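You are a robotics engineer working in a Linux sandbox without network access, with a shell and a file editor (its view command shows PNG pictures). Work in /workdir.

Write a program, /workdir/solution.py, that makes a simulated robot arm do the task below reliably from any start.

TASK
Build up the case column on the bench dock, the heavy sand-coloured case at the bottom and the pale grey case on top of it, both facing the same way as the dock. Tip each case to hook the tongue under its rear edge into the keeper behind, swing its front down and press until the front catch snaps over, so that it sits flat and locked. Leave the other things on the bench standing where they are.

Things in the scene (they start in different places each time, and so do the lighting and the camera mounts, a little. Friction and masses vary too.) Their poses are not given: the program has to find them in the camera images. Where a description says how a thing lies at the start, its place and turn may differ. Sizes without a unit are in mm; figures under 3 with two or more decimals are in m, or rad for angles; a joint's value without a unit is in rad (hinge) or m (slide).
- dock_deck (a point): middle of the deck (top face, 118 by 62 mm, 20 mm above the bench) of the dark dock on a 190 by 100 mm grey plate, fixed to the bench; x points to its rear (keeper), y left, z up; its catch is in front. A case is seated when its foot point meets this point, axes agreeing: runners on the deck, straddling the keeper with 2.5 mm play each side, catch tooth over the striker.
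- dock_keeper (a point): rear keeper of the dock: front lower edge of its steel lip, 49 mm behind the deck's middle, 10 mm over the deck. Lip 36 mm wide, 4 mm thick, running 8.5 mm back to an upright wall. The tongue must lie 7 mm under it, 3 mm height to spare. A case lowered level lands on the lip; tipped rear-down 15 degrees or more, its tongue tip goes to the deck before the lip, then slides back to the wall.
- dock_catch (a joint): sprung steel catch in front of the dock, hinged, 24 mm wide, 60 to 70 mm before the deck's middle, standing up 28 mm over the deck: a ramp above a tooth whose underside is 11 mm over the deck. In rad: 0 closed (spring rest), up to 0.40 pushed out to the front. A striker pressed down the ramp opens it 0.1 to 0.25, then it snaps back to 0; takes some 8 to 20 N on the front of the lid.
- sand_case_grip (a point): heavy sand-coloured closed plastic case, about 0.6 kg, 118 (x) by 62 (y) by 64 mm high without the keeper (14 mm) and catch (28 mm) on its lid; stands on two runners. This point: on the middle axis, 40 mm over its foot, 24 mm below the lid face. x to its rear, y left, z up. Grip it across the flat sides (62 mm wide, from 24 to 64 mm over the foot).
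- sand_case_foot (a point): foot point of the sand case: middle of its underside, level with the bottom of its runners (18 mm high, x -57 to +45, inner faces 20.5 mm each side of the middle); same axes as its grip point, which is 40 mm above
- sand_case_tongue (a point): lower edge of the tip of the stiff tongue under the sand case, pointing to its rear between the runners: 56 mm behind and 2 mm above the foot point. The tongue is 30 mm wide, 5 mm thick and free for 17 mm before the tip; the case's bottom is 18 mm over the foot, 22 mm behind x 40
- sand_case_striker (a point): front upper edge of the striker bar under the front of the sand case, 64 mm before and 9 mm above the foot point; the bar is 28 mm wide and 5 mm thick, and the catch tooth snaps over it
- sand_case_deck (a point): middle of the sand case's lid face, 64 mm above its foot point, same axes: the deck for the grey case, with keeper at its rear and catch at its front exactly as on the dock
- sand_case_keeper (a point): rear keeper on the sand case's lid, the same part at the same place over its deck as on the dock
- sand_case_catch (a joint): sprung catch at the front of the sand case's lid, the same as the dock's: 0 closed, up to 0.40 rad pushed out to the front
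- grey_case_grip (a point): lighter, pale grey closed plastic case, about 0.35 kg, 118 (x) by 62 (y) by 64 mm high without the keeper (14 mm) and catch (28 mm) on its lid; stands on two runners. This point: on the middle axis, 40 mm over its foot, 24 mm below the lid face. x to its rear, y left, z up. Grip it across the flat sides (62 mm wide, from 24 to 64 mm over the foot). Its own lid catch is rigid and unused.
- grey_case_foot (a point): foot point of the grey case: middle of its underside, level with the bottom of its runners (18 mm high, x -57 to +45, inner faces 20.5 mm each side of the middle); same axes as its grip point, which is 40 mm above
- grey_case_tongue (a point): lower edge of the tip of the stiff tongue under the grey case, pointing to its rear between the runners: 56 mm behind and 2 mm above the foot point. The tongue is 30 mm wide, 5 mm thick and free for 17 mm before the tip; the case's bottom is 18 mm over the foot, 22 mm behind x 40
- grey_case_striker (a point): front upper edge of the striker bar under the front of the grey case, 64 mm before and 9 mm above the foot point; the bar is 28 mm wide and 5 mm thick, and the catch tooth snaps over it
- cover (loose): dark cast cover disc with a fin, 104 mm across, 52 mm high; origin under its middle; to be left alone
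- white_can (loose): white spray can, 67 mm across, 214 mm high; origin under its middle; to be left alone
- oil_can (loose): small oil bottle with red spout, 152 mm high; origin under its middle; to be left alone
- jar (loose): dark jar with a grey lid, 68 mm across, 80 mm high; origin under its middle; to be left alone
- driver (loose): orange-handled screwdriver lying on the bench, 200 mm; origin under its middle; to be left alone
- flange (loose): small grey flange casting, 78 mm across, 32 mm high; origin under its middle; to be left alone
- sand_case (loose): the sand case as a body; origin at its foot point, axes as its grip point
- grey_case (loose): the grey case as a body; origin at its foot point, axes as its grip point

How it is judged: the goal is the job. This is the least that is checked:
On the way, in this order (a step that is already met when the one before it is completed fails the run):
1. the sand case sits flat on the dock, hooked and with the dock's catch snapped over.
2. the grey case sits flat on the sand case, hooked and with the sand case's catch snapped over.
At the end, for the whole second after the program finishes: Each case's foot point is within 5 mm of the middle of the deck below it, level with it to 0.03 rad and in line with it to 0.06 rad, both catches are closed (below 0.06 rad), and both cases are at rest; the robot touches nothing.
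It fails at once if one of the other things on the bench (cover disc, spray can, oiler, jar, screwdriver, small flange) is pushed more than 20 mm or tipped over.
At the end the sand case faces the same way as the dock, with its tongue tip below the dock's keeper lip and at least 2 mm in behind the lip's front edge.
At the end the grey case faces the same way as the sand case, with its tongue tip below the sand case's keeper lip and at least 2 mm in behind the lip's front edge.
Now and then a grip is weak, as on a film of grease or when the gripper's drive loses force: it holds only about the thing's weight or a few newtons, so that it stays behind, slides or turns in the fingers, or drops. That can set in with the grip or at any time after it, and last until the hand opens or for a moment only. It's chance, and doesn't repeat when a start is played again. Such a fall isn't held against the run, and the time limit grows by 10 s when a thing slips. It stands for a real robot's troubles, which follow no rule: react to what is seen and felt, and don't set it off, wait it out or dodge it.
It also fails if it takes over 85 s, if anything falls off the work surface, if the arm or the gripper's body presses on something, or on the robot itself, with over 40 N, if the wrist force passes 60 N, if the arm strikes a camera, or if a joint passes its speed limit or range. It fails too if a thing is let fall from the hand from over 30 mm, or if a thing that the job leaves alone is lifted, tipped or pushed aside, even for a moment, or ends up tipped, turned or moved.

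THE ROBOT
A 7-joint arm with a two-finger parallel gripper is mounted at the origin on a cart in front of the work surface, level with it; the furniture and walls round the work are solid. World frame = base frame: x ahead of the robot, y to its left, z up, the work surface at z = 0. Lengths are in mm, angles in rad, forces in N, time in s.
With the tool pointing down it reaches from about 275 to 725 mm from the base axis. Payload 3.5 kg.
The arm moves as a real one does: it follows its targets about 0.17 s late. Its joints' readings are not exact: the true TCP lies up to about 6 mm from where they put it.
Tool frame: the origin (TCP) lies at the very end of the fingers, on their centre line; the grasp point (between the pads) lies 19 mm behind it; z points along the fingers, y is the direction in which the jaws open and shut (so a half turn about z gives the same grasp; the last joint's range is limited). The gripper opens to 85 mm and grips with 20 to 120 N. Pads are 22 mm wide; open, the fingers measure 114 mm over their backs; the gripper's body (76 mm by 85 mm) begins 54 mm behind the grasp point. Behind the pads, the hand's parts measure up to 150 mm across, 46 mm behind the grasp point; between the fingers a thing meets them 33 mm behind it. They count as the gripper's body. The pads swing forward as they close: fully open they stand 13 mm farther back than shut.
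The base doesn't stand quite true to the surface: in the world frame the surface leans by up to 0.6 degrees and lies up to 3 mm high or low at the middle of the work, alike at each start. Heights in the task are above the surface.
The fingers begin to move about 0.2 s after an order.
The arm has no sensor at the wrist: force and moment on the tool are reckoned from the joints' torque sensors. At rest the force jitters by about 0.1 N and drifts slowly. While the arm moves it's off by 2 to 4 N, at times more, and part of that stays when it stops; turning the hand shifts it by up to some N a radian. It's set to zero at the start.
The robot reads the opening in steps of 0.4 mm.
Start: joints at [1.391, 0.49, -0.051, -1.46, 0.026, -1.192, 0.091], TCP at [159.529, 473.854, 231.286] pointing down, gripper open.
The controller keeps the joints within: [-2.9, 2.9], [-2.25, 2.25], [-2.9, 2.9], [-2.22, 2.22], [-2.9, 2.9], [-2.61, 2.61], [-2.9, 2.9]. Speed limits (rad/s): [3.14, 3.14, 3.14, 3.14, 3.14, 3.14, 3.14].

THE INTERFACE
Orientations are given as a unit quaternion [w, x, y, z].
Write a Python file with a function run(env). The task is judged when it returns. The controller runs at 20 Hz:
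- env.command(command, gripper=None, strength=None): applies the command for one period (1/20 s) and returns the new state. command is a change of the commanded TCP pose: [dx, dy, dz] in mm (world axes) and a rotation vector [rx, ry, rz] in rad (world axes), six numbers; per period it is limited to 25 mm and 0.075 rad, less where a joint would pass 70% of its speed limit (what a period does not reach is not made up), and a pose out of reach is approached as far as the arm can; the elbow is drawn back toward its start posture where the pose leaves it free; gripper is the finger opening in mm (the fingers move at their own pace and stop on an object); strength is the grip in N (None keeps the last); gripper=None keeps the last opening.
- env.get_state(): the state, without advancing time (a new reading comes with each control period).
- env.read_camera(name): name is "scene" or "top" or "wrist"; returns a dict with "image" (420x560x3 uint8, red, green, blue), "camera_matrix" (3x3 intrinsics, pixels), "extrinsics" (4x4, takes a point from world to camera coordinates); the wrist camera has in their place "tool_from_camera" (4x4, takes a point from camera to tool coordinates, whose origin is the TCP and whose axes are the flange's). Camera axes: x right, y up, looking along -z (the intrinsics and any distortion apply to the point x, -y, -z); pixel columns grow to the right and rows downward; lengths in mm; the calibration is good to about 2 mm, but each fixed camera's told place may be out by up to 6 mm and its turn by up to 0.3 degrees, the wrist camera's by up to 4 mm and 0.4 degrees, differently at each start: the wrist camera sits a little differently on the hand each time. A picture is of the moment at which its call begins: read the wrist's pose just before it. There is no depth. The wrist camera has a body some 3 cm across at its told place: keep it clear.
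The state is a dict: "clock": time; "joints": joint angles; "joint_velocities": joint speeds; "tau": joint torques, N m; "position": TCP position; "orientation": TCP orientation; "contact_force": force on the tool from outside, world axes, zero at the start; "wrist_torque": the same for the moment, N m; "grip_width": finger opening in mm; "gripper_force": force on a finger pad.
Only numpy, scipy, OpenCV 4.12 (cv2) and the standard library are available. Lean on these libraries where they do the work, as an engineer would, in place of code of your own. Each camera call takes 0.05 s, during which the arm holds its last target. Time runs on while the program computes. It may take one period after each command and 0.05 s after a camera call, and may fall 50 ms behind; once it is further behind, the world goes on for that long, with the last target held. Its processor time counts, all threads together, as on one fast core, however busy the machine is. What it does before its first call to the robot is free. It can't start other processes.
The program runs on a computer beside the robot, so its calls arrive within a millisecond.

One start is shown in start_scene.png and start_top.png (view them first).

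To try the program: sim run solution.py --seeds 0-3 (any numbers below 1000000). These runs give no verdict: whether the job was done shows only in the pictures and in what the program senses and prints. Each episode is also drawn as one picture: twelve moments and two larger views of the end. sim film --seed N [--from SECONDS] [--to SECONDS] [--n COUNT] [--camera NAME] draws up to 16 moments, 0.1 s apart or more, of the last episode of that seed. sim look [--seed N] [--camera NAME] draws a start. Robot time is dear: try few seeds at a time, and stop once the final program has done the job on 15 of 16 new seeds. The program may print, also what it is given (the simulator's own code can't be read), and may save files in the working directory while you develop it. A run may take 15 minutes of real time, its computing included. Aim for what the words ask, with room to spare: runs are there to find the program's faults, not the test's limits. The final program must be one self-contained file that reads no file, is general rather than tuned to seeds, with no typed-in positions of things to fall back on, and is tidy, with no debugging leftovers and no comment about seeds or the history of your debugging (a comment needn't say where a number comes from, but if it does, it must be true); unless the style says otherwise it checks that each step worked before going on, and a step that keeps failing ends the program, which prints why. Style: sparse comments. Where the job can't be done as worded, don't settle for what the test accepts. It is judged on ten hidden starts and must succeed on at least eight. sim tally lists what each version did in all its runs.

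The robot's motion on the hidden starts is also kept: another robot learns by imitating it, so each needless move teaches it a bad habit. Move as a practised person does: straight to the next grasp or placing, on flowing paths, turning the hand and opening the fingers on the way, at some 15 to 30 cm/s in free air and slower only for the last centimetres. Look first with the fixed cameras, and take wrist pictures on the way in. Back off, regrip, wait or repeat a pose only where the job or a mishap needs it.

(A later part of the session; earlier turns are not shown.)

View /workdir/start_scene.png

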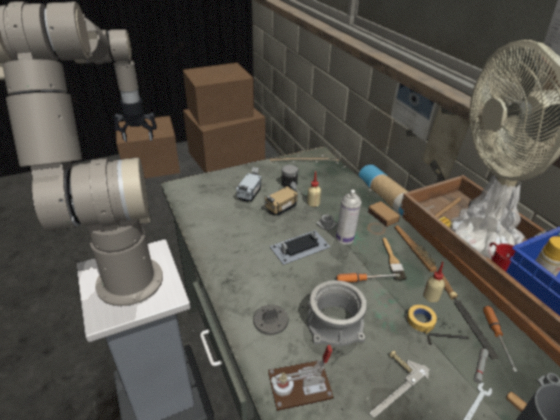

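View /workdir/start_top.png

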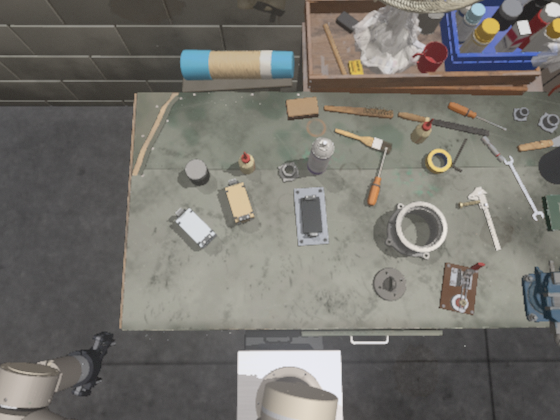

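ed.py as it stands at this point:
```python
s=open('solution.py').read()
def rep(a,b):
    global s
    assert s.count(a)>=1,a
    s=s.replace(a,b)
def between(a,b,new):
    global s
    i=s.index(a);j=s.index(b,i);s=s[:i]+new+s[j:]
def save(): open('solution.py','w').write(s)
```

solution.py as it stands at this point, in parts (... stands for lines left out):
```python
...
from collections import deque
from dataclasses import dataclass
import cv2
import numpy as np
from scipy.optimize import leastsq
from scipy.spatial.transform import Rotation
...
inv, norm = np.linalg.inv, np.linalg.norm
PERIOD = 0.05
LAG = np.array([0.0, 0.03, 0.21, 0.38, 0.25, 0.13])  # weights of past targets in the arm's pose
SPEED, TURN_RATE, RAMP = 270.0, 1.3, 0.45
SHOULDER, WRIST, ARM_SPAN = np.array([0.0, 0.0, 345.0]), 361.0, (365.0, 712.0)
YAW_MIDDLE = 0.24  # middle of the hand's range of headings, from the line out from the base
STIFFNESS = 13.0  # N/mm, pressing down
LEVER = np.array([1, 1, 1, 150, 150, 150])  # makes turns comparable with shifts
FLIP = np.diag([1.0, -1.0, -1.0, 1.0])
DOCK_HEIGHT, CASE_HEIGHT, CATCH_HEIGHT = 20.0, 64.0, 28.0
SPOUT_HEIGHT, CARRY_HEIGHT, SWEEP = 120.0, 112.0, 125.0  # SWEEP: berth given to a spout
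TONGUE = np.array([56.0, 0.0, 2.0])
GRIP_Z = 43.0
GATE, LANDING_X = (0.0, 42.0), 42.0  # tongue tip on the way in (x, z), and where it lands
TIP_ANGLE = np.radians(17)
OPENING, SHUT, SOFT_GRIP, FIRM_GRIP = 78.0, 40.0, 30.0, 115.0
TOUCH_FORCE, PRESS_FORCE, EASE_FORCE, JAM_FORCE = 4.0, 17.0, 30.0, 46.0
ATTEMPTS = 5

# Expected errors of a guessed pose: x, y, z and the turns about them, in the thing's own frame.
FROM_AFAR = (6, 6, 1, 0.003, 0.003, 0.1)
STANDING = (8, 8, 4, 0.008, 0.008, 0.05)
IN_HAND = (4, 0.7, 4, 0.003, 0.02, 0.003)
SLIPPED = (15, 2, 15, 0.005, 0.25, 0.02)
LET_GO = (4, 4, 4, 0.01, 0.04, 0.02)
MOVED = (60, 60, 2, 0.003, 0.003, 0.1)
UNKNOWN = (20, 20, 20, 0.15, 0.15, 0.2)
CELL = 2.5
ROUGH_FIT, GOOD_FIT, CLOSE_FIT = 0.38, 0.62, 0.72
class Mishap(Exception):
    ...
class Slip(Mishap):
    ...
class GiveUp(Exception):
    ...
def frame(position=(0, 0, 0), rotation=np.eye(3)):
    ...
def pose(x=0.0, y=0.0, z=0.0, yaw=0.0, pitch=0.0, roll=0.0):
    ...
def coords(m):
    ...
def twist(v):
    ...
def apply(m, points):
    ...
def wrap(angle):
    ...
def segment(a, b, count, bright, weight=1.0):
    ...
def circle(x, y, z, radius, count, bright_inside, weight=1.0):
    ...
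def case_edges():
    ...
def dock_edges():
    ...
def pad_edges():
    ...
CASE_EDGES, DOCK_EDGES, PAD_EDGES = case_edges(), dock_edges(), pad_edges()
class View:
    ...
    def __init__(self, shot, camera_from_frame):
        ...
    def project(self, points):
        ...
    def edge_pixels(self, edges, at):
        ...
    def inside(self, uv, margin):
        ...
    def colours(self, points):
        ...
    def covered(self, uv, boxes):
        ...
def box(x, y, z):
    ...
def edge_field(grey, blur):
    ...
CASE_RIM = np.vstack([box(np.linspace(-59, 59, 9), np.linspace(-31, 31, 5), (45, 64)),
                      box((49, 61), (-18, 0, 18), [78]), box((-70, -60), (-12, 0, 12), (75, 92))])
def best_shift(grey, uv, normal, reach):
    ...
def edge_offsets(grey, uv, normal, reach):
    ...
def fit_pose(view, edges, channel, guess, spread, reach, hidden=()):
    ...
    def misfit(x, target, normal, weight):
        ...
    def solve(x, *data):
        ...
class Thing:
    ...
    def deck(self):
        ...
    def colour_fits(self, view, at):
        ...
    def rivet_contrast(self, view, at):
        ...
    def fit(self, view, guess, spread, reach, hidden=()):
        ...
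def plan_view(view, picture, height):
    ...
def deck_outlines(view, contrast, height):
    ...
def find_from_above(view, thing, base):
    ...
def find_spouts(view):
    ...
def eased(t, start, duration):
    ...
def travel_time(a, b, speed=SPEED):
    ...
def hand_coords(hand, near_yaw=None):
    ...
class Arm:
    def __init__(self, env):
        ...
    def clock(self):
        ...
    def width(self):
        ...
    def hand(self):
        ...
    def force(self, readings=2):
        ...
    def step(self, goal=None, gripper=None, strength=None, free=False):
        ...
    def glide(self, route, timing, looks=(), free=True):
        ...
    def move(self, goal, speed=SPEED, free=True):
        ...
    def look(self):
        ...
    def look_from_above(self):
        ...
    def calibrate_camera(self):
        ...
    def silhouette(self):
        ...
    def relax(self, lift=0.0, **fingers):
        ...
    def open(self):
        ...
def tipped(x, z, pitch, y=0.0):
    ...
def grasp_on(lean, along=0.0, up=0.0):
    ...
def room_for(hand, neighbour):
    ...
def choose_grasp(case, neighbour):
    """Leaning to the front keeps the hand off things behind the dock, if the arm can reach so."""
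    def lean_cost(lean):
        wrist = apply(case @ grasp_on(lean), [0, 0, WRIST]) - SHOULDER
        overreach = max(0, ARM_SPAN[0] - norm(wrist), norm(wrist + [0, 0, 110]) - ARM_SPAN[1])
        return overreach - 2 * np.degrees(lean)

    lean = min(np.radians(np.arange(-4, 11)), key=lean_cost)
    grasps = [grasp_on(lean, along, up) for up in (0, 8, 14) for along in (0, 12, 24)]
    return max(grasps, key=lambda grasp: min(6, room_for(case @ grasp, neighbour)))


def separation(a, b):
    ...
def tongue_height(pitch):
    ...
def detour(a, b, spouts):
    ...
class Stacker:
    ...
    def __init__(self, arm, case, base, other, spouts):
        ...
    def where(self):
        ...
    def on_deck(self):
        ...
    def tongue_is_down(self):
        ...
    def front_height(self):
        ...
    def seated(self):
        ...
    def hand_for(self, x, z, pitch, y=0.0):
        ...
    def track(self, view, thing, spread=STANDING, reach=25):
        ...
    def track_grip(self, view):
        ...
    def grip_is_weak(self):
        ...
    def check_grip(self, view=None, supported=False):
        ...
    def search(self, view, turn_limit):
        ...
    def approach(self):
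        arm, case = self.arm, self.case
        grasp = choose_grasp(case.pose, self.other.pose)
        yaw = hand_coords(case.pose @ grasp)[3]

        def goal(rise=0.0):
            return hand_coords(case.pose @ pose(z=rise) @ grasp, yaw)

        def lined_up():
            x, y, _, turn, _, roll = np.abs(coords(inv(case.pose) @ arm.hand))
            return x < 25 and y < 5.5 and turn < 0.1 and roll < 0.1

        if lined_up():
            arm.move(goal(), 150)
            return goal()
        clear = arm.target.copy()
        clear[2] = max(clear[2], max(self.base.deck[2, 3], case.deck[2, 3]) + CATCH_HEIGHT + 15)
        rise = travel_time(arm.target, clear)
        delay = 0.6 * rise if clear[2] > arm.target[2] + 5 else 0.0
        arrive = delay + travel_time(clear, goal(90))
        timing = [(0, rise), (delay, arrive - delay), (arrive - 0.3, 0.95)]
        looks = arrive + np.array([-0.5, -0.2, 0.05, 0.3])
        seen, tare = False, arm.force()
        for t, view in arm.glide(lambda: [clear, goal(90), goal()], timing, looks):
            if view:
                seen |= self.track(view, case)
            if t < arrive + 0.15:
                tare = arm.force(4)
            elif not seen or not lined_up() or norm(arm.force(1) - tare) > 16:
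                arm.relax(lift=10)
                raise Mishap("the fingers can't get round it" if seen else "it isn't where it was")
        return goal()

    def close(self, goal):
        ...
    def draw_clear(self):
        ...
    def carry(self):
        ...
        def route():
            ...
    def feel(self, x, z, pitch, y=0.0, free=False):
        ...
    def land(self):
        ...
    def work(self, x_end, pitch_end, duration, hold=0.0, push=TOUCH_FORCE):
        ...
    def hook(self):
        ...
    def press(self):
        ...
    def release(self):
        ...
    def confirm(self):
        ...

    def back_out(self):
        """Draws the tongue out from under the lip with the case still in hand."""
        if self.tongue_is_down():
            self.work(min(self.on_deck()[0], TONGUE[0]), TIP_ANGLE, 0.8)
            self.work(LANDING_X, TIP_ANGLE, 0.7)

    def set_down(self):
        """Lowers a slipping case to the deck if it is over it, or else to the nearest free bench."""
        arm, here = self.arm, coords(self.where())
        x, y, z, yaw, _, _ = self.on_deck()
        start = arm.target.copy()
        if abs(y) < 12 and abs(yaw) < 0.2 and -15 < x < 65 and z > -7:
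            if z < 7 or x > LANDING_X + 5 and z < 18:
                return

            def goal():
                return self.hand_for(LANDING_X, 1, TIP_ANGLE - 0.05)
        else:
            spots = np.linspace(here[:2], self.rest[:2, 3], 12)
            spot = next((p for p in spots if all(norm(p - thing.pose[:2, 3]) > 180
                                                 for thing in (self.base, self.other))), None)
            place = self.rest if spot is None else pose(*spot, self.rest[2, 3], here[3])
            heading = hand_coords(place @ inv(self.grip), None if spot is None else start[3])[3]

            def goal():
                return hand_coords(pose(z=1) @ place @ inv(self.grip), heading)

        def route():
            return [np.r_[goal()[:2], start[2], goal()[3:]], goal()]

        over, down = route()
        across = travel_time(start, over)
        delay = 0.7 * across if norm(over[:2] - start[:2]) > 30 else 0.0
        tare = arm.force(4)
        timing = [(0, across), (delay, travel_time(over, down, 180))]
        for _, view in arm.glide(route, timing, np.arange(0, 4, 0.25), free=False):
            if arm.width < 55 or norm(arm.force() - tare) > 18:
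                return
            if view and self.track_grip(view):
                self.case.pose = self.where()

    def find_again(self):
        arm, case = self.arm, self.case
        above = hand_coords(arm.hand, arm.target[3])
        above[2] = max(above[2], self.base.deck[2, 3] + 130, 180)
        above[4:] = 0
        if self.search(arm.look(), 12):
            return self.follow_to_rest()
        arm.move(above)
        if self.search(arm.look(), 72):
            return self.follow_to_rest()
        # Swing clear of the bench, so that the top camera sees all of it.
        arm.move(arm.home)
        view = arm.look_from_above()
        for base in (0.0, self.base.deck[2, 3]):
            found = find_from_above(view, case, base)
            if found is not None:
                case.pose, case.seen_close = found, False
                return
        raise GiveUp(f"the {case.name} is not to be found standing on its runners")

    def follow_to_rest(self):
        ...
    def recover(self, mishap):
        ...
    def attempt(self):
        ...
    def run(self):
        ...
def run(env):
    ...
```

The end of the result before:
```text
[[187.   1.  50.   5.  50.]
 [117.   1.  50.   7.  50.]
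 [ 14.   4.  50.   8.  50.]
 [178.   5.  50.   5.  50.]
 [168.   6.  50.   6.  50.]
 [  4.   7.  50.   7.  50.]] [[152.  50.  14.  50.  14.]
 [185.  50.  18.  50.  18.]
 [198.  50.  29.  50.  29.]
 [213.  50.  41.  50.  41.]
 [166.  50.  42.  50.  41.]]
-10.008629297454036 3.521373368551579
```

```bash
cd /workdir; python3 - <<'E'
from ed import *
rep('''    grasps = [grasp_on(lean, along, up) for up in (0, 8, 14) for along in (0, 12, 24)]
    return max(grasps, key=lambda grasp: min(6, room_for(case @ grasp, neighbour)))
''','''    shifts = sorted(((along, up) for along in (0, 10, 20) for up in (0, 7, 14)), key=sum)
    return max((grasp_on(lean, *shift) for shift in shifts),
               key=lambda grasp: min(4, room_for(case @ grasp, neighbour)))
''')
rep('''        yaw = hand_coords(case.pose @ grasp)[3]
''','''        if room_for(case.pose @ grasp, self.other.pose) < -4:
            raise GiveUp(f"there is no room for the hand round the {case.name}")
        yaw = hand_coords(case.pose @ grasp)[3]
''')
between("    def set_down(","    def find_again(",'''    def landing_place(self):
        """Where to put a slipping case: back if it has hardly left, on the deck, or on free bench."""
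        here = coords(self.where())
        x, y, z, yaw, _, _ = self.on_deck()
        if norm(here[:2] - self.case.pose[:2, 3]) < 25:
            return self.case.pose
        if -15 < x < 50 and abs(y) < 15 and abs(yaw) < 0.25:
            return self.base.deck @ tipped(LANDING_X, 0, TIP_ANGLE - 0.05)
        for spot in np.linspace(here[:2], self.rest[:2, 3], 12):
            if all(norm(spot - thing.pose[:2, 3]) > 180 for thing in (self.base, self.other)):
                return pose(*spot, self.rest[2, 3], here[3])
        return self.rest

    def set_down(self):
        arm, start = self.arm, self.arm.target.copy()
        x, y, z, *_ = self.on_deck()
        if abs(y) < 15 and (30 < x < 65 and abs(z) < 7 or 47 < x < 65 and 0 < z < 20):
            return  # its tongue rests on the deck or the keeper
        place = pose(z=1) @ self.landing_place()
        yaw = hand_coords(place @ inv(self.grip), start[3])[3]
        if norm(place[:2, 3] - self.rest[:2, 3]) < 1:
            yaw = hand_coords(place @ inv(self.grip))[3]

        def route():
            goal = hand_coords(place @ inv(self.grip), yaw)
            return [np.r_[goal[:2], start[2], goal[3:]], goal]

        over, down = route()
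        across = travel_time(start, over)
        delay = 0.7 * across if norm(over[:2] - start[:2]) > 45 else 0.0
        tare = arm.force(4)
        timing = [(0, across), (delay, travel_time(over, down, 180))]
        for _, view in arm.glide(route, timing, np.arange(0, 5, 0.25), free=False):
            if arm.width < 55 or norm(arm.force() - tare) > 18:
                break
            if view:
                self.track_grip(view)
        if norm(arm.force() - tare) > 18:
            arm.relax()

''')
save()
E
sed -n '/^class Stacker/,$p' solution.py
```

```text
class Stacker:
    """Takes one case to the deck of its base and latches it there."""

    def __init__(self, arm, case, base, other, spouts):
        self.arm, self.case, self.base = arm, case, base
        self.other, self.spouts = other, spouts
        self.rest = case.pose  # a free place on the bench
        self.grip = self.first_grip = None  # the case's pose in the hand, now and as it was taken
        self.weak_steps = self.creeps = 0
        self.tare = np.zeros(3)
        self.level = 0.0  # height at which the deck was felt, in the deck's frame as seen

    def where(self):
        return self.case.pose if self.grip is None else self.arm.hand @ self.grip

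    def on_deck(self):
        """The case's tongue tip, yaw, pitch and roll, in the deck's frame."""
        return coords(inv(self.base.deck) @ self.where() @ frame(TONGUE))

    def tongue_is_down(self):
        x, y, z, yaw, _, roll = self.on_deck()
        return 32 < x < 62 and abs(y) < 7 and abs(z) < 7 and abs(yaw) < 0.12 and abs(roll) < 0.08

    def front_height(self):
        _, _, z, _, pitch, _ = self.on_deck()
        return z - self.level - TONGUE[2] + 120 * np.sin(pitch)

    def seated(self):
        error = np.abs(self.on_deck() - [*TONGUE + [0, 0, self.level], 0, 0, 0])
        return np.all(error < [3.5, 3.5, 3.0, 0.04, 0.022, 0.025])

    def hand_for(self, x, z, pitch, y=0.0):
        hand = self.base.deck @ tipped(x, z, pitch, y) @ inv(self.grip)
        return hand_coords(hand, coords(self.base.pose)[3])

    # seeing

    def track(self, view, thing, spread=STANDING, reach=25):
        hidden = self.arm.silhouette()
        if self.grip is not None:
            hidden.append(apply(self.where(), box((-70, 64), (-34, 34), (0, 80))))
        at, support = thing.fit(view, thing.pose, spread, reach, hidden)
        # A picture blurred by the motion still betters the top camera's.
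        if support > (GOOD_FIT if thing.seen_close else ROUGH_FIT):
            thing.pose = at
        thing.seen_close |= support > GOOD_FIT
        return support > GOOD_FIT

    def track_grip(self, view):
        hand, hidden = self.arm.hand, self.arm.silhouette()
        for spread, reach in ((IN_HAND, 8), (SLIPPED, 45)):
            at, support = self.case.fit(view, hand @ self.grip, spread, reach, hidden)
            if support > CLOSE_FIT:
                self.grip = inv(hand) @ at
                return True
        return False

    def grip_is_weak(self):
        return self.arm.state["gripper_force"] < 0.97 * FIRM_GRIP

    def check_grip(self, view=None, supported=False):
        if self.arm.width < 55:
            raise Slip("it is no longer between the fingers")
        if view is not None:
            before = self.grip
            if not self.track_grip(view):
                raise Slip("it has shifted in the fingers and can't be made out")
            self.creeps = self.creeps + 1 if separation(before, self.grip) > 1.5 else 0
            if self.creeps > 1 or separation(self.first_grip, self.grip) > 10:
                raise Slip("it is slipping in the fingers")
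        self.weak_steps = self.weak_steps + 1 if self.grip_is_weak() else 0
        if self.weak_steps > (6 if supported else 1):
            raise Slip("the grip has gone weak")

    def search(self, view, turn_limit):
        """Looks for the case about its last known place: as it was, standing, or leaning."""
        x, y, _, yaw, _, _ = coords(self.case.pose)
        bench, deck = self.rest[2, 3], self.base.deck[2, 3]
        stances = [(bench, 0.0)]
        if norm(self.base.pose[:2, 3] - [x, y]) < 120:
            stances += [(deck + 10, 0.1), (deck + 3, -0.35), (deck + 3, 0.35)]
        turns = sorted(np.radians(np.arange(-turn_limit, turn_limit + 1, 12)), key=abs)
        guesses = [pose(x, y, z, yaw + turn, pitch) for turn in turns for z, pitch in stances]
        hidden = self.arm.silhouette()
        for guess in [self.case.pose, *guesses]:
            moved, _ = self.case.fit(view, guess, MOVED, 100, hidden)
            guess = pose(*moved[:2, 3], guess[2, 3], coords(moved)[3], *coords(guess)[4:])
            at, support = self.case.fit(view, guess, UNKNOWN, 8, hidden)
            if support > CLOSE_FIT and at[2, 2] > 0.75 and self.case.colour_fits(view, at):
                self.case.pose = at
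                return True
        return False

    # the steps

    def approach(self):
        arm, case = self.arm, self.case
        grasp = choose_grasp(case.pose, self.other.pose)
        if room_for(case.pose @ grasp, self.other.pose) < -4:
            raise GiveUp(f"there is no room for the hand round the {case.name}")
        yaw = hand_coords(case.pose @ grasp)[3]

        def goal(rise=0.0):
            return hand_coords(case.pose @ pose(z=rise) @ grasp, yaw)

        def lined_up():
            x, y, _, turn, _, roll = np.abs(coords(inv(case.pose) @ arm.hand))
            return x < 25 and y < 5.5 and turn < 0.1 and roll < 0.1

        if lined_up():
            arm.move(goal(), 150)
            return goal()
        clear = arm.target.copy()
        clear[2] = max(clear[2], max(self.base.deck[2, 3], case.deck[2, 3]) + CATCH_HEIGHT + 15)
        rise = travel_time(arm.target, clear)
        delay = 0.6 * rise if clear[2] > arm.target[2] + 5 else 0.0
        arrive = delay + travel_time(clear, goal(90))
        timing = [(0, rise), (delay, arrive - delay), (arrive - 0.3, 0.95)]
        looks = arrive + np.array([-0.5, -0.2, 0.05, 0.3])
        seen, tare = False, arm.force()
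        for t, view in arm.glide(lambda: [clear, goal(90), goal()], timing, looks):
            if view:
                seen |= self.track(view, case)
            if t < arrive + 0.15:
                tare = arm.force(4)
            elif not seen or not lined_up() or norm(arm.force(1) - tare) > 16:
                arm.relax(lift=10)
                raise Mishap("the fingers can't get round it" if seen else "it isn't where it was")
        return goal()

    def close(self, goal):
        arm = self.arm
        for _ in range(30):
            if norm(arm.hand[:3, 3] - goal[:3]) < 6:
                break
            arm.step(goal, free=True)
        else:
            raise Mishap("the hand can't reach it")
        self.tare = arm.force(3) - [0, 0, self.case.weight]
        if norm(self.case.pose[:2, 3] - self.base.pose[:2, 3]) > 150:
            self.rest = self.case.pose
        for _ in range(25):
            arm.step(goal, SHUT, SOFT_GRIP)
            if arm.width < 66 and arm.state["gripper_force"] > 5 or arm.width < 55:
                break
        arm.relax(lift=0.7, strength=FIRM_GRIP)  # the pads push down as they tighten
        self.grip = self.first_grip = inv(arm.hand) @ self.case.pose
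        self.weak_steps = self.creeps = 0
        if not (55 < arm.width < 66 and self.track_grip(arm.look())):
            self.grip = None
            raise Slip("the fingers did not close on it as they should")
        self.first_grip = self.grip

    def draw_clear(self):
        """Eases a case that lies askew on the deck out from between keeper and catch."""
        x, y, z, _, pitch, _ = self.on_deck()
        if not (20 < x < 80 and abs(y) < 35 and z < 25):
            return
        arm, start = self.arm, self.arm.target.copy()
        shift = (min(0, LANDING_X - x), 0, 3) if z < 9 else (5 * (pitch < 0), 0, 15)
        goal = start + np.r_[self.base.deck[:3, :3] @ shift, 0, 0, 0]
        for _ in arm.glide(lambda: [goal], [(0, 0.9)], free=False):
            if norm(arm.force() - self.tare) > 22:
                arm.relax()
                raise Slip("it is caught on the deck")

    def carry(self):
        """Lifts the case, turns and tips it on the way, and brings its tongue down before the lip."""
        arm = self.arm
        start, gate = arm.target.copy(), self.hand_for(*GATE, TIP_ANGLE)
        far = norm(start[:2] - gate[:2]) > 90
        lifted = start.copy()
        lifted[2] += self.rest[2, 3] + CARRY_HEIGHT - self.where()[2, 3] if far else 0
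        lifted[2] = max(lifted[2], start[2], gate[2] - (15 if far else -10))
        aside = detour(start, gate, self.spouts)
        lift, across = travel_time(start, lifted), travel_time(lifted, gate)
        arrive = (0.55 if far else 0.9) * lift + across
        descent = 0.85 + (max(gate[2], lifted[2]) - gate[2] + GATE[1]) / 200
        timing = [(0, lift), (0.4 * lift, 0.6), (arrive - across, across),
                  (max(0, arrive - 0.8), 0.8), (arrive - 0.35, descent)]

        def route():
            above = self.hand_for(*GATE, TIP_ANGLE)
            above[2] = max(above[2], lifted[2])
            landing = self.hand_for(LANDING_X, 2.5, TIP_ANGLE)
            return [lifted, lifted + aside, above + aside, above, landing]

        looks = [*np.arange(0.45, arrive - 0.55, 0.6), *arrive + np.arange(-0.2, descent - 0.6, 0.25)]
        seen = False
        for t, view in arm.glide(route, timing, looks):
            self.check_grip(view)
            if view and t > arrive - 0.6:
                seen |= self.track(view, self.base, reach=8 if seen else 25)
            if t > arrive + 0.4 and not seen:
                raise Mishap("the wrist camera doesn't see the deck")
        self.tare = arm.force(4)

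    def feel(self, x, z, pitch, y=0.0, free=False):
        """One step near the deck. Returns the contact force in the deck's axes."""
        arm = self.arm
        arm.step(self.hand_for(x, z, pitch, y), free=free)
        may_have_shifted = self.weak_steps and not self.grip_is_weak()
        self.check_grip(arm.look() if may_have_shifted else None, supported=True)
        force = (arm.force() - self.tare) @ self.base.deck[:3, :3]
        if norm(force) > JAM_FORCE or force[2] < -12:
            arm.relax()
            raise Mishap("it jams")
        return force

    def land(self):
        for z in np.arange(2.5, -7, -0.5):
            if self.feel(LANDING_X, z, TIP_ANGLE, free=z > 0.5)[2] > TOUCH_FORCE - 0.5:
                _, y, self.level, *_ = self.on_deck()
                if self.level < 5 and abs(y) < 5:
                    return
                raise Mishap("the tongue came down in the wrong place")
        self.check_grip(self.arm.look(), supported=True)
        raise Slip("the deck can't be felt under the tongue")

    def work(self, x_end, pitch_end, duration, hold=0.0, push=TOUCH_FORCE):
        """Slides and swings the case with its rear on the deck, pushing more as it comes flat."""
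        x0, y0, _, _, pitch0, _ = self.on_deck()
        sink = side = 0.0
        for t in np.arange(PERIOD, duration + hold + 1e-6, PERIOD):
            s = eased(t, 0, duration)
            pitch = pitch0 + s * (pitch_end - pitch0)
            wanted = np.interp(pitch, (0.06, 0.17), (push, TOUCH_FORCE)) * min(1, t / 0.3)
            force = self.feel(x0 + s * (x_end - x0) - 0.05 * wanted,
                              self.level + tongue_height(pitch) - wanted / STIFFNESS - sink,
                              pitch, (1 - s) * y0 - side)
            sink += 0.01 * (wanted - force[2]) - 0.025 * max(0, force[2] - EASE_FORCE)
            sink = min(sink, 2.5)
            side = np.clip(side + 0.1 * s * self.on_deck()[1], -2, 2)
            if force[2] > EASE_FORCE and self.front_height() < 0.5:
                break
        self.check_grip(self.arm.look(), supported=True)
        return force

    def hook(self):
        x, _, _, _, pitch, _ = self.on_deck()
        if 0.05 < pitch < TIP_ANGLE - 0.06:
            self.work(x, TIP_ANGLE, 0.8)
        self.work(TONGUE[0], TIP_ANGLE if pitch > 0.05 else pitch, 0.65, hold=0.05)
        x, _, z, *_ = self.on_deck()
        if x < TONGUE[0] - 3.5 or z > self.level + 4:
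            raise Mishap("the tongue did not go under the lip")

    def press(self):
        for push, past_flat in ((PRESS_FORCE, 0.008), (EASE_FORCE, 0.016)):
            duration = 0.55 + 2.2 * max(0, self.on_deck()[4])
            force = self.work(TONGUE[0], -past_flat, duration, 0.25, push)
            if force[2] > 10 and self.front_height() < 1.2:
                return
        raise Slip("its front did not go down past the catch")

    def release(self):
        if self.grip is not None:
            self.case.pose = self.where()
            if self.tongue_is_down():
                self.arm.relax(gripper=OPENING)
        self.grip = None
        self.arm.open()

    def confirm(self):
        if not self.track(self.arm.look(), self.case, LET_GO, 15) or not self.seated():
            raise Mishap("let go, it doesn't sit flat and locked")

    # after a mishap

    def back_out(self):
        """Draws the tongue out from under the lip with the case still in hand."""
        if self.tongue_is_down():
            self.work(min(self.on_deck()[0], TONGUE[0]), TIP_ANGLE, 0.8)
            self.work(LANDING_X, TIP_ANGLE, 0.7)

    def landing_place(self):
        """Where to put a slipping case: back if it has hardly left, on the deck, or on free bench."""
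        here = coords(self.where())
        x, y, z, yaw, _, _ = self.on_deck()
        if norm(here[:2] - self.case.pose[:2, 3]) < 25:
            return self.case.pose
        if -15 < x < 50 and abs(y) < 15 and abs(yaw) < 0.25:
            return self.base.deck @ tipped(LANDING_X, 0, TIP_ANGLE - 0.05)
        for spot in np.linspace(here[:2], self.rest[:2, 3], 12):
            if all(norm(spot - thing.pose[:2, 3]) > 180 for thing in (self.base, self.other)):
                return pose(*spot, self.rest[2, 3], here[3])
        return self.rest

    def set_down(self):
        arm, start = self.arm, self.arm.target.copy()
        x, y, z, *_ = self.on_deck()
        if abs(y) < 15 and (30 < x < 65 and abs(z) < 7 or 47 < x < 65 and 0 < z < 20):
            return  # its tongue rests on the deck or the keeper
        place = pose(z=1) @ self.landing_place()
        yaw = hand_coords(place @ inv(self.grip), start[3])[3]
        if norm(place[:2, 3] - self.rest[:2, 3]) < 1:
            yaw = hand_coords(place @ inv(self.grip))[3]

        def route():
            goal = hand_coords(place @ inv(self.grip), yaw)
            return [np.r_[goal[:2], start[2], goal[3:]], goal]

        over, down = route()
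        across = travel_time(start, over)
        delay = 0.7 * across if norm(over[:2] - start[:2]) > 45 else 0.0
        tare = arm.force(4)
        timing = [(0, across), (delay, travel_time(over, down, 180))]
        for _, view in arm.glide(route, timing, np.arange(0, 5, 0.25), free=False):
            if arm.width < 55 or norm(arm.force() - tare) > 18:
                break
            if view:
                self.track_grip(view)
        if norm(arm.force() - tare) > 18:
            arm.relax()

    def find_again(self):
        arm, case = self.arm, self.case
        above = hand_coords(arm.hand, arm.target[3])
        above[2] = max(above[2], self.base.deck[2, 3] + 130, 180)
        above[4:] = 0
        if self.search(arm.look(), 12):
            return self.follow_to_rest()
        arm.move(above)
        if self.search(arm.look(), 72):
            return self.follow_to_rest()
        # Swing clear of the bench, so that the top camera sees all of it.
        arm.move(arm.home)
        view = arm.look_from_above()
        for base in (0.0, self.base.deck[2, 3]):
            found = find_from_above(view, case, base)
            if found is not None:
                case.pose, case.seen_close = found, False
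                return
        raise GiveUp(f"the {case.name} is not to be found standing on its runners")

    def follow_to_rest(self):
        for _ in range(12):
            before = self.case.pose
            self.arm.step()
            seen = self.track(self.arm.look(), self.case, UNKNOWN, 40)
            if seen and separation(before, self.case.pose) < 1:
                return
        raise Mishap("it does not come to rest in view")

    def recover(self, mishap):
        if self.grip is not None:
            may_be_latched = self.tongue_is_down() and self.front_height() < 6
            if not isinstance(mishap, Slip) and not may_be_latched:
                return self.back_out()
            if self.arm.width > 55:
                self.set_down()
        self.release()
        self.find_again()

    def attempt(self):
        if self.grip is None:
            self.close(self.approach())
        if self.tongue_is_down():
            _, _, z, _, pitch, _ = self.on_deck()
            self.level = z - tongue_height(pitch)
        else:
            self.draw_clear()
            self.carry()
            self.land()
        if self.on_deck()[0] < TONGUE[0] - 2.5:
            self.hook()
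        self.press()
        self.release()
        self.confirm()

    def run(self):
        mishap = None
        for _ in range(ATTEMPTS):
            try:
                if mishap:
                    self.recover(mishap)
                return self.attempt()
            except Mishap as error:
                mishap = error
                print(f"{self.case.name}, at {self.arm.clock:.1f} s: {error}")
        if self.grip is not None:
            self.set_down()
            self.release()
        raise GiveUp(f"the {self.case.name} failed {ATTEMPTS} times")


def run(env):
    arm = Arm(env)
    dock = Thing("dock", DOCK_EDGES, 2, 0.0)
    sand = Thing("sand case", CASE_EDGES, 0, CASE_HEIGHT, weight=5.9)
    grey = Thing("grey case", CASE_EDGES, 2, CASE_HEIGHT, weight=3.4)
    try:
        arm.calibrate_camera()
        view = arm.look_from_above()
        for thing, base in ((dock, DOCK_HEIGHT), (sand, 0.0), (grey, 0.0)):
            thing.pose = find_from_above(view, thing, base)
            if thing.pose is None:
                raise GiveUp(f"the top camera doesn't show the {thing.name}")
        spouts = find_spouts(view)
        arm.step(gripper=OPENING)
        Stacker(arm, sand, dock, grey, spouts).run()
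        Stacker(arm, grey, sand, sand, spouts).run()
        print("both cases are latched")
    except GiveUp as error:
        print(f"stopped: {error}")
    if arm.target[2] < 180:
        arm.move(hand_coords(pose(*arm.target) @ pose(z=80), arm.target[3]), 200)
```

```bash
cd /workdir; python3 - <<'E'
from ed import *
rep('''        for spread, reach in ((IN_HAND, 8), (SLIPPED, 45)):
            at, support = self.case.fit(view, hand @ self.grip, spread, reach, hidden)
''','''        for slid, spread, reach in ((0, IN_HAND, 8), *((z, SLIPPED, 45) for z in (0, 12, 24))):
            guess = hand @ pose(z=-slid) @ self.grip
            at, support = self.case.fit(view, guess, spread, reach, hidden)
''')
rep('''        may_have_shifted = self.weak_steps and not self.grip_is_weak()
        self.check_grip(arm.look() if may_have_shifted else None, supported=True)
''','''        self.check_grip(supported=True)
''')
rep('''            raise Slip("it is no longer between the fingers")
''','''            raise Slip("it is no longer between the fingers")
        if view is None and self.weak_steps and not self.grip_is_weak():
            view = self.arm.look()
''')
rep("if norm(self.case.pose[:2, 3] - self.base.pose[:2, 3]) > 150:","if abs(self.case.pose[2, 3] - self.rest[2, 3]) < 12 and self.case.pose[2, 2] > 0.998:")
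between("        for spot in np.linspace(here","        return self.rest\n",'''        x, y, _, yaw, _, _ = coords(inv(self.rest) @ self.where())
        for share in np.linspace(1, 0, 12):
            place = self.rest @ pose(share * x, share * y, 1, yaw)
            if all(norm((place - thing.pose)[:2, 3]) > 180 for thing in (self.base, self.other)):
                return place
''')
rep('''        here = coords(self.where())
        x, y, z, yaw, _, _ = self.on_deck()
        if norm(here[:2] - self.case.pose[:2, 3]) < 25:''','''        x, y, _, yaw, _, _ = self.on_deck()
        if norm((self.where() - self.case.pose)[:2, 3]) < 25:''')
rep('''        yaw = hand_coords(place @ inv(self.grip), start[3])[3]
        if norm(place[:2, 3] - self.rest[:2, 3]) < 1:
            yaw = hand_coords(place @ inv(self.grip))[3]
''','''        yaw = hand_coords(place @ inv(self.grip), start[3])[3]
''')
rep("        return self.rest\n\n    def set_down","        return self.rest @ pose(yaw=yaw * (abs(yaw) < 0.3))\n\n    def set_down") if False else None
rep('''                break
            if view:
                self.track_grip(view)
        if norm(arm.force() - tare) > 18:
            arm.relax()
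''','''                return arm.relax(lift=3)
            if view:
                self.track_grip(view)
''')
rep("ATTEMPTS = 5","ATTEMPTS = 6")
save()
E
sed -n '1,/^class Stacker/p' solution.py
```

```text
"""Stacks the sand case on the dock and the grey case on the sand case, hooked and latched.

Lengths are in mm. The hand frame is the tool frame turned over, so that its z points up the wrist.
"""
from collections import deque
from dataclasses import dataclass

import cv2
import numpy as np
from scipy.optimize import leastsq
from scipy.spatial.transform import Rotation

cv2.setNumThreads(1)
inv, norm = np.linalg.inv, np.linalg.norm

PERIOD = 0.05
LAG = np.array([0.0, 0.03, 0.21, 0.38, 0.25, 0.13])  # weights of past targets in the arm's pose
SPEED, TURN_RATE, RAMP = 270.0, 1.3, 0.45
SHOULDER, WRIST, ARM_SPAN = np.array([0.0, 0.0, 345.0]), 361.0, (365.0, 712.0)
YAW_MIDDLE = 0.24  # middle of the hand's range of headings, from the line out from the base
STIFFNESS = 13.0  # N/mm, pressing down
LEVER = np.array([1, 1, 1, 150, 150, 150])  # makes turns comparable with shifts
FLIP = np.diag([1.0, -1.0, -1.0, 1.0])

DOCK_HEIGHT, CASE_HEIGHT, CATCH_HEIGHT = 20.0, 64.0, 28.0
SPOUT_HEIGHT, CARRY_HEIGHT, SWEEP = 120.0, 112.0, 125.0  # SWEEP: berth given to a spout
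TONGUE = np.array([56.0, 0.0, 2.0])
GRIP_Z = 43.0
GATE, LANDING_X = (0.0, 42.0), 42.0  # tongue tip on the way in (x, z), and where it lands
TIP_ANGLE = np.radians(17)
OPENING, SHUT, SOFT_GRIP, FIRM_GRIP = 78.0, 40.0, 30.0, 115.0
TOUCH_FORCE, PRESS_FORCE, EASE_FORCE, JAM_FORCE = 4.0, 17.0, 30.0, 46.0
ATTEMPTS = 6

# Expected errors of a guessed pose: x, y, z and the turns about them, in the thing's own frame.
FROM_AFAR = (6, 6, 1, 0.003, 0.003, 0.1)
STANDING = (8, 8, 4, 0.008, 0.008, 0.05)
IN_HAND = (4, 0.7, 4, 0.003, 0.02, 0.003)
SLIPPED = (15, 2, 15, 0.005, 0.25, 0.02)
LET_GO = (4, 4, 4, 0.01, 0.04, 0.02)
MOVED = (60, 60, 2, 0.003, 0.003, 0.1)
UNKNOWN = (20, 20, 20, 0.15, 0.15, 0.2)
CELL = 2.5
ROUGH_FIT, GOOD_FIT, CLOSE_FIT = 0.38, 0.62, 0.72


class Mishap(Exception):
    """A step failed."""


class Slip(Mishap):
    """A step failed, and the grip can't be trusted."""


class GiveUp(Exception):
    """The job can't go on."""


# ---------------------------------------------------------------- geometry

def frame(position=(0, 0, 0), rotation=np.eye(3)):
    m = np.eye(4)
    m[:3, :3], m[:3, 3] = rotation, position
    return m


def pose(x=0.0, y=0.0, z=0.0, yaw=0.0, pitch=0.0, roll=0.0):
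    return frame((x, y, z), Rotation.from_euler("ZYX", [yaw, pitch, roll]).as_matrix())


def coords(m):
    return np.r_[m[:3, 3], Rotation.from_matrix(m[:3, :3]).as_euler("ZYX")]


def twist(v):
    return frame(v[:3], cv2.Rodrigues(np.asarray(v[3:], float))[0])


def apply(m, points):
    return np.asarray(points) @ m[:3, :3].T + m[:3, 3]


def wrap(angle):
    return (angle + np.pi) % (2 * np.pi) - np.pi


# ---------------------------------------------------------------- edge models
# A row is a point on an edge, the edge's direction, the direction to its brighter side, a weight.

def segment(a, b, count, bright, weight=1.0):
    along = np.subtract(b, a) / norm(np.subtract(b, a))
    return [np.r_[p, along, bright, weight] for p in np.linspace(a, b, count)]


def circle(x, y, z, radius, count, bright_inside, weight=1.0):
    rows = []
    for a in np.arange(count) * 2 * np.pi / count:
        out = np.array([np.cos(a), np.sin(a), 0])
        rows.append(np.r_[[x, y, z] + radius * out, -out[1], out[0], 0,
                          -out if bright_inside else out, weight])
    return rows


def case_edges():
    rows = segment((48, -15, 78), (48, 15, 78), 6, (-1, 0, 0), 0.5)
    for s in (1, -1):
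        rows += circle(56.7, 11 * s, 80.4, 3.25, 12, True)
        rows += segment((51, 18.1 * s, 78), (55, 18.1 * s, 78), 3, (0, s, 0), 0.6)
        rows += segment((-36, 30.7 * s, 62.9), (36, 30.7 * s, 62.9), 10, (0, -s, 0), 0.5)
        rows += segment((-58.8, 4 * s, 62.9), (-58.8, 25 * s, 62.9), 4, (1, 0, 0), 0.5)
        for x in (45.2, -45.2):
            rows += segment((x - 1.3, 22 * s, 64.5), (x + 1.3, 22 * s, 64.5), 3, (0, -s, 0))
            for e in (1, -1):
                rows += segment((x + 3 * e, 24 * s, 64.5), (x + 3 * e, 28 * s, 64.5), 3, (e, 0, 0))
    return np.array(rows)


def dock_edges():
    rows = []
    for s in (1, -1):
        rows += circle(57.6, 11 * s, 16.4, 3.25, 12, True)
        rows += segment((-88, 50 * s, -14.3), (88, 50 * s, -14.3), 10, (0, -s, 0), 0.7)
        rows += segment((-52, 31.1 * s, -1.2), (52, 31.1 * s, -1.2), 10, (0, s, 0), 0.7)
        for e in (1, -1):
            rows += circle(82.5 * e, 38.2 * s, -11.3, 6.0, 8, False, 0.5)
            rows += circle(82.5 * e, 38.2 * s, -11.3, 2.7, 6, False)
            rows += segment((95 * e, 18 * s, -14.3), (95 * e, 44 * s, -14.3), 4, (-e, 0, 0), 0.7)
            rows += segment((58.7 * e, 21 * s, -1.2), (58.7 * e, 27 * s, -1.2), 3, (e, 0, 0), 0.7)
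    return np.array(rows)


def pad_edges():
    rows = []
    for s in (1, -1):
        rows += segment((13, 41.9 * s, 26), (13, 41.9 * s, 50), 10, (0, s, 0))
        rows += segment((13, 46.6 * s, 36), (13, 46.6 * s, 50), 6, (0, -s, 0))
        rows += segment((11, 41.9 * s, 23.3), (9, 41.9 * s, 23.3), 2, (0, 0, -1), 0.5)
        for e in (1, -1):
            rows += segment((13, 43.2 * s, 23.3), (13, 45.4 * s, 23.3), 3, (0, 0, e))
    return np.array(rows)


CASE_EDGES, DOCK_EDGES, PAD_EDGES = case_edges(), dock_edges(), pad_edges()


class View:
    """One picture, with the pose of the frame in which things are to be measured."""

    def __init__(self, shot, camera_from_frame):
        self.image = shot["image"]
        self.matrix = shot["camera_matrix"] @ (np.diag([1.0, -1, -1, 1]) @ camera_from_frame)[:3]

    def project(self, points):
        q = points @ self.matrix[:, :3].T + self.matrix[:, 3]
        return q[..., :2] / np.maximum(q[..., 2:], 1.0)

    def edge_pixels(self, edges, at):
        p = edges[:, :3]
        uv, along, bright = self.project(apply(at, [p, p + edges[:, 3:6], p + edges[:, 6:9]]))
        normal = (along - uv)[:, ::-1] * [1, -1]
        normal /= norm(normal, axis=1, keepdims=True) + 1e-9
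        return uv, normal * np.sign(np.sum(normal * (bright - uv), 1, keepdims=True))

    def inside(self, uv, margin):
        return np.all((uv >= margin) & (uv < np.array(self.image.shape[1::-1]) - margin - 1), 1)

    def colours(self, points):
        uv = self.project(points).astype(np.float32)[None]
        return cv2.remap(self.image, uv, None, cv2.INTER_CUBIC)[0].astype(float)

    def covered(self, uv, boxes):
        mask = np.zeros(self.image.shape[:2], np.uint8)
        for corners in boxes:
            hull = cv2.convexHull(self.project(corners).clip(-3000, 3000).astype(np.int32))
            cv2.fillConvexPoly(mask, hull, 1)
        u, v = uv.clip(0, np.array(mask.shape[::-1]) - 1).astype(int).T
        return mask[v, u] > 0


def box(x, y, z):
    return np.array(np.meshgrid(x, y, z), float).reshape(3, -1).T


def edge_field(grey, blur):
    """The direction to the brighter side at each pixel, alike in light and shade."""
    smooth = cv2.GaussianBlur(np.log(grey + 10), (0, 0), blur)
    gx, gy = cv2.Sobel(smooth, -1, 1, 0), cv2.Sobel(smooth, -1, 0, 1)
    scale = 1 / (np.hypot(gx, gy) + 0.3)
    return gx * scale, gy * scale


CASE_RIM = np.vstack([box(np.linspace(-59, 59, 9), np.linspace(-31, 31, 5), (45, 64)),
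                      box((49, 61), (-18, 0, 18), [78]), box((-70, -60), (-12, 0, 12), (75, 92))])


def best_shift(grey, uv, normal, reach):
    """The shift in pixels that lays the predicted edges best on those in the picture."""
    low = np.floor(uv.min(0)).astype(int) - reach - 3
    size = np.ceil(uv.max(0)).astype(int) + reach + 4 - low
    patch = cv2.warpAffine(grey, np.float32([[1, 0, -low[0]], [0, 1, -low[1]]]), size,
                           flags=cv2.INTER_NEAREST, borderMode=cv2.BORDER_REPLICATE)
    gx, gy = edge_field(patch, 1.2)
    n = 2 * reach + 1
    votes = np.zeros((n, n), np.float32)
    for (u, v), (nx, ny) in zip(np.round(uv).astype(int) - low - reach, normal.astype(np.float32)):
        votes += nx * gx[v:v + n, u:u + n] + ny * gy[v:v + n, u:u + n]
    return np.array(cv2.minMaxLoc(votes)[3]) - reach


def edge_offsets(grey, uv, normal, reach):
    """Where each edge lies along its normal, and whether one was found."""
    t = np.arange(-reach - 1, reach + 1.01, 0.5)
    q = (uv[:, None] + t[:, None] * normal[:, None]).astype(np.float32)
    profile = cv2.remap(grey, q[..., 0], q[..., 1], cv2.INTER_CUBIC, borderMode=cv2.BORDER_REPLICATE)
    rise = profile[:, 3:-1] - profile[:, 1:-3] + 0.5 * (profile[:, 4:] - profile[:, :-4])
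    peak = rise.argmax(1)
    k, row = peak.clip(1, rise.shape[1] - 2), np.arange(len(uv))
    a, b, c = rise[row, k - 1], rise[row, k], rise[row, k + 1]
    offset = t[k + 2] + (0.25 * (a - c) / np.minimum(a - 2 * b + c, -1e-6)).clip(-0.5, 0.5)
    return offset, (k == peak) & (b > 0.1 * profile[row, k + 2] + 3)


def fit_pose(view, edges, channel, guess, spread, reach, hidden=()):
    """Fits an edge model near a guess. Returns the pose and the share of visible edges that agree."""
    uv, normal = view.edge_pixels(edges, guess)
    seen = view.inside(uv, 5) & ~view.covered(uv, hidden)
    if seen.sum() < 36:
        return guess, 0.0
    edges, uv, normal = edges[seen], uv[seen], normal[seen]
    grey = view.image[..., channel].astype(np.float32)
    spread, points = np.asarray(spread), edges[:, :3]

    def misfit(x, target, normal, weight):
        error = np.sum((view.project(apply(guess @ twist(x * spread), points)) - target) * normal, 1)
        return np.r_[error * weight, x]

    def solve(x, *data):
        return leastsq(misfit, x, data, xtol=1e-2, ftol=1e-2, epsfcn=1e-8, full_output=True)[0]

    x = solve(np.zeros(6), uv + best_shift(grey, uv, normal, reach), normal, 0.5)
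    for window, soft in ((5, 3.0), (4, 1.5), (3, 0.8), (2, 0.5), (2, 0.4)):
        uv, normal = view.edge_pixels(edges, guess @ twist(x * spread))
        offset, found = edge_offsets(grey, uv, normal, window)
        weight = 2.0 * found * edges[:, 9] / np.hypot(1, offset / soft)
        x = solve(x, uv + offset[:, None] * normal, normal, weight)
    return guess @ twist(x * spread), np.average(found & (np.abs(offset) < 0.8), weights=edges[:, 9])


# ---------------------------------------------------------------- finding things

@dataclass
class Thing:
    name: str
    edges: np.ndarray
    channel: int
    face: float  # height of the deck face over the thing's origin
    weight: float = 0.0
    pose: np.ndarray = None
    seen_close: bool = False

    @property
    def deck(self):
        return self.pose @ pose(z=self.face)

    def colour_fits(self, view, at):
        if self.name == "dock":
            return True
        red, _, blue = view.colours(apply(at, box((10, 25, 38), (-14, 0, 14), [self.face]))).T
        return (np.median(red / (blue + 1)) > 1.12) == (self.name == "sand case")

    def rivet_contrast(self, view, at):
        """The keeper's two bright rivets tell the rear from the front."""
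        left, between, right = view.colours(apply(at, box([57], (11, 0, -11), [self.face + 16])))[:, 1]
        return ((left + right) / 2 - between) / 255

    def fit(self, view, guess, spread, reach, hidden=()):
        at, support = fit_pose(view, self.edges, self.channel, guess, spread, reach, hidden)
        if 0.3 < support < 0.75:
            return fit_pose(view, self.edges, self.channel, at, spread, 2, hidden)
        return at, support


def plan_view(view, picture, height):
    """The picture laid flat at a height over the arm's reach, and the map from its cells to there."""
    grid = np.array([[CELL, 0, 200], [0, CELL, -500], [0, 0, height], [0, 0, 1]])
    flat = cv2.warpPerspective(picture, view.matrix @ grid, (272, 440),
                               flags=cv2.INTER_LINEAR | cv2.WARP_INVERSE_MAP)
    return flat, grid


def deck_outlines(view, contrast, height):
    """(x, y, heading) of deck-sized rectangles that stand out at a given height, best first."""
    flat, grid = plan_view(view, contrast, height)
    found = []
    for level in np.arange(*np.percentile(flat[::3, ::3], [10, 99.9]), 7):
        mask = cv2.morphologyEx((flat > level).astype(np.uint8), cv2.MORPH_OPEN, np.ones((3, 3)))
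        for contour in cv2.findContours(mask, cv2.RETR_LIST, cv2.CHAIN_APPROX_SIMPLE)[0]:
            area = cv2.contourArea(contour) * CELL ** 2
            if 4000 < area < 10000:
                centre, sides, angle = cv2.minAreaRect(contour)
                width, length = np.sort(sides) * CELL
                misfit = abs(length - 115) + 2 * abs(width - 59) + 100 * (1 - area / (length * width))
                heading = np.radians(angle + 90 * (sides[0] < sides[1]))
                found.append((misfit, *(grid @ [*centre, 1])[:2], heading))
    outlines = []
    for misfit, *outline in sorted(found):
        if misfit < 100 and all(norm(np.subtract(outline, other)[:2]) > 4 for other in outlines):
            outlines.append(outline)
    return outlines


def find_from_above(view, thing, base):
    red, _, blue = cv2.split(view.image.astype(np.float32))
    contrast = {"sand case": red - blue, "grey case": blue, "dock": -blue}[thing.name]
    places = [pose(x, y, base, yaw) for x, y, yaw in deck_outlines(view, contrast, base + thing.face)]
    best, best_score = None, 0.0
    for place in [place for place in places if thing.colour_fits(view, place)][:5]:
        one_way = thing.fit(view, place, FROM_AFAR, 3)
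        for at, support in (one_way, thing.fit(view, one_way[0] @ pose(yaw=np.pi), FROM_AFAR, 3)):
            score = support + thing.rivet_contrast(view, at)
            if support > GOOD_FIT and score > best_score:
                best, best_score = at, score
        if best_score > 1.0:
            break
    return best


def find_spouts(view):
    """The oil bottle stands taller than a case is carried; its red spout gives it away."""
    flat, grid = plan_view(view, view.image, SPOUT_HEIGHT)
    hue, saturation, _ = cv2.split(cv2.cvtColor(flat, cv2.COLOR_RGB2HSV))
    red = ((hue < 7) | (hue > 170)) & (saturation > 110)
    _, _, stats, centres = cv2.connectedComponentsWithStats(red.astype(np.uint8))
    return [(grid @ [*centre, 1])[:2] for centre in centres[1:][stats[1:, cv2.CC_STAT_AREA] > 12]]


# ---------------------------------------------------------------- the arm

def eased(t, start, duration):
    """Progress from 0 to 1 at constant speed between two cosine ramps."""
    ramp = min(RAMP, duration / 2)
    t = np.clip(t - start, 0, duration)
    edge = min(t, duration - t)
    done = (edge - ramp / np.pi * np.sin(np.pi * edge / ramp)) / 2 if edge < ramp else edge - ramp / 2
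    done /= duration - ramp
    return done if t < duration / 2 else 1 - done


def travel_time(a, b, speed=SPEED):
    cruise = max(norm(b[:3] - a[:3]) / speed, norm(b[3:] - a[3:]) / TURN_RATE)
    return max(cruise + RAMP, 0.6) if cruise > RAMP else max(2 * np.sqrt(cruise * RAMP), 0.3)


def hand_coords(hand, near_yaw=None):
    """Coordinates with the yaw unwound near a given one, or else to suit the last joint's range."""
    c = coords(hand)
    if near_yaw is None:
        near_yaw = np.arctan2(c[1], c[0]) + YAW_MIDDLE
    c[3] = near_yaw + wrap(c[3] - near_yaw)
    return c


class Arm:
    def __init__(self, env):
        self.env, self.state = env, env.get_state()
        self.home, self.target = hand_coords(self.hand), hand_coords(self.hand)
        self.past = deque([self.target.copy() for _ in LAG], len(LAG))
        self.forces = deque([self.state["contact_force"]], 6)
        self.stepped = self.clock
        self.mount = np.eye(4)

    @property
    def clock(self):
        return self.state["clock"]

    @property
    def width(self):
        return self.state["grip_width"]

    @property
    def hand(self):
        turn = Rotation.from_quat(self.state["orientation"], scalar_first=True)
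        return frame(self.state["position"], turn.as_matrix()) @ FLIP

    def force(self, readings=2):
        return np.mean(list(self.forces)[-readings:], 0)

    def step(self, goal=None, gripper=None, strength=None, free=False):
        change = np.zeros(6) if goal is None else goal - self.target
        change /= max(1, norm(change[:3]) / 24, norm(change[3:]) / 0.068)
        turn = pose(*(self.target + change))[:3, :3] @ pose(*self.target)[:3, :3].T
        command = np.r_[change[:3], Rotation.from_matrix(turn).as_rotvec()]
        self.state = self.env.command(command, gripper, strength)
        self.forces.append(self.state["contact_force"])
        for _ in range(round((self.clock - self.stepped) / PERIOD) - 1):
            self.past.appendleft(self.target.copy())
        self.target, self.stepped = self.target + change, self.clock
        self.past.appendleft(self.target.copy())
        if free:
            # The controller doesn't report its target, so our record of it follows the arm.
            expected = LAG @ np.array(self.past)
            error = hand_coords(self.hand, self.target[3]) - expected
            lead = norm((self.target - expected) * LEVER)
            gross = error - np.clip(error, -4 / LEVER, 4 / LEVER)
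            drift = 0.15 / (1 + (lead / 10) ** 2) * error + 0.3 * gross
            for record in (self.target, *self.past):
                record += drift

    def glide(self, route, timing, looks=(), free=True):
        """Flows through route()'s poses in overlapping legs, each timed as (start, duration).

        The route may change on the way. Yields the time and, at the times in looks, a wrist view.
        """
        points, looks = np.array([self.target, *route()]), sorted(looks)
        self.state = self.env.get_state()
        began, end = self.clock, max(sum(leg) for leg in timing)
        while self.clock - began < end:
            t = self.clock - began + PERIOD
            look = bool(looks) and looks[0] <= t
            looks = [due for due in looks if due > t]
            points[1:] += 0.4 * (np.array(route()) - points[1:])
            # A picture holds the target for a period, so the step before it leads a little.
            progress = [eased(t + look * PERIOD / 2, *leg) for leg in timing]
            self.step(points[0] + progress @ np.diff(points, axis=0), free=free)
            yield t, self.look() if look else None
            self.state = self.env.get_state()

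    def move(self, goal, speed=SPEED, free=True):
        for _ in self.glide(lambda: [goal], [(0, travel_time(self.target, goal, speed))], free=free):
            pass

    def look(self):
        self.state = self.env.get_state()
        shot = self.env.read_camera("wrist")
        return View(shot, inv(self.hand @ self.mount @ FLIP @ shot["tool_from_camera"]))

    def look_from_above(self):
        shot = self.env.read_camera("top")
        return View(shot, shot["extrinsics"])

    def calibrate_camera(self):
        """Corrects the wrist camera's told place from where it sees the wide open finger pads."""
        view, hand = self.look(), self.hand
        pads, support = fit_pose(view, PAD_EDGES, 1, hand, (3, 3, 3, 0.004, 0.004, 0.004), 16)
        if support > 0.5:
            self.mount = inv(pads) @ hand

    def silhouette(self):
        half = self.width / 2
        parts = [box((-14, 14), (s * (half - 4), s * (half + 18)), (15, 60)) for s in (1, -1)]
        parts += [box((-20, 18), (s * (half - 2), s * 80), (60, 75)) for s in (1, -1)]
        parts.append(box((-38, 12), (-42, 42), (75, 80)))
        return [apply(self.hand, part) for part in parts]

    def relax(self, lift=0.0, **fingers):
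        """Takes the load off by making the present pose the target."""
        self.step(hand_coords(pose(z=lift) @ self.hand, self.target[3]), **fingers)

    def open(self):
        for _ in range(20):
            self.step(gripper=OPENING)
            if self.width > 70:
                return
        raise GiveUp("the fingers did not open")


# ---------------------------------------------------------------- the job

def tipped(x, z, pitch, y=0.0):
    """A case's pose on a deck, given by its tongue tip and its rear-down tilt."""
    return pose(x, y, z, 0, pitch) @ frame(-TONGUE)


def grasp_on(lean, along=0.0, up=0.0):
    """The hand's pose on a case, leaning toward the case's front."""
    return pose(along - 5, 0, GRIP_Z + up, 0, -lean) @ pose(z=-19)


def room_for(hand, neighbour):
    """The least gap between the open hand's sides and the upper parts of the other case."""
    points = apply(inv(hand) @ neighbour, CASE_RIM)
    x, y, z = points[points[:, 2] > 0].T
    half_width = np.interp(z, (35, 60), (55, 75))
    return np.maximum(np.abs(x) - 22, np.abs(y) - half_width).min(initial=50)


def choose_grasp(case, neighbour):
    """Leaning to the front keeps the hand off things behind the dock, if the arm can reach so."""
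    def lean_cost(lean):
        wrist = apply(case @ grasp_on(lean), [0, 0, WRIST]) - SHOULDER
        overreach = max(0, ARM_SPAN[0] - norm(wrist), norm(wrist + [0, 0, 110]) - ARM_SPAN[1])
        return overreach - 2 * np.degrees(lean)

    lean = min(np.radians(np.arange(-4, 11)), key=lean_cost)
    shifts = sorted(((along, up) for along in (0, 10, 20) for up in (0, 7, 14)), key=sum)
    return max((grasp_on(lean, *shift) for shift in shifts),
               key=lambda grasp: min(4, room_for(case @ grasp, neighbour)))


def separation(a, b):
    """How far the ends of a case's middle axis move from one pose to another."""
    ends = [[-60, 0, GRIP_Z], [60, 0, GRIP_Z]]
    return norm(apply(a, ends) - apply(b, ends), axis=1).max()


def tongue_height(pitch):
    """Below some 10 degrees a case stands on its runners' heels, with its tongue off the deck."""
    return np.clip(TONGUE[2] - 11 * np.sin(pitch), 0, TONGUE[2])


def detour(a, b, spouts):
    """The sideways shift of the way from a to b that gives every spout its berth."""
    a, b, shift = a[:2], b[:2], np.zeros(6)
    for spout in spouts:
        along = np.clip((spout - a) @ (b - a) / ((b - a) @ (b - a) + 1e-9), 0, 1)
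        away = a + along * (b - a) - spout
        shift[:2] += away / (norm(away) + 1e-9) * max(0, SWEEP - norm(away))
    return shift


class Stacker:
```

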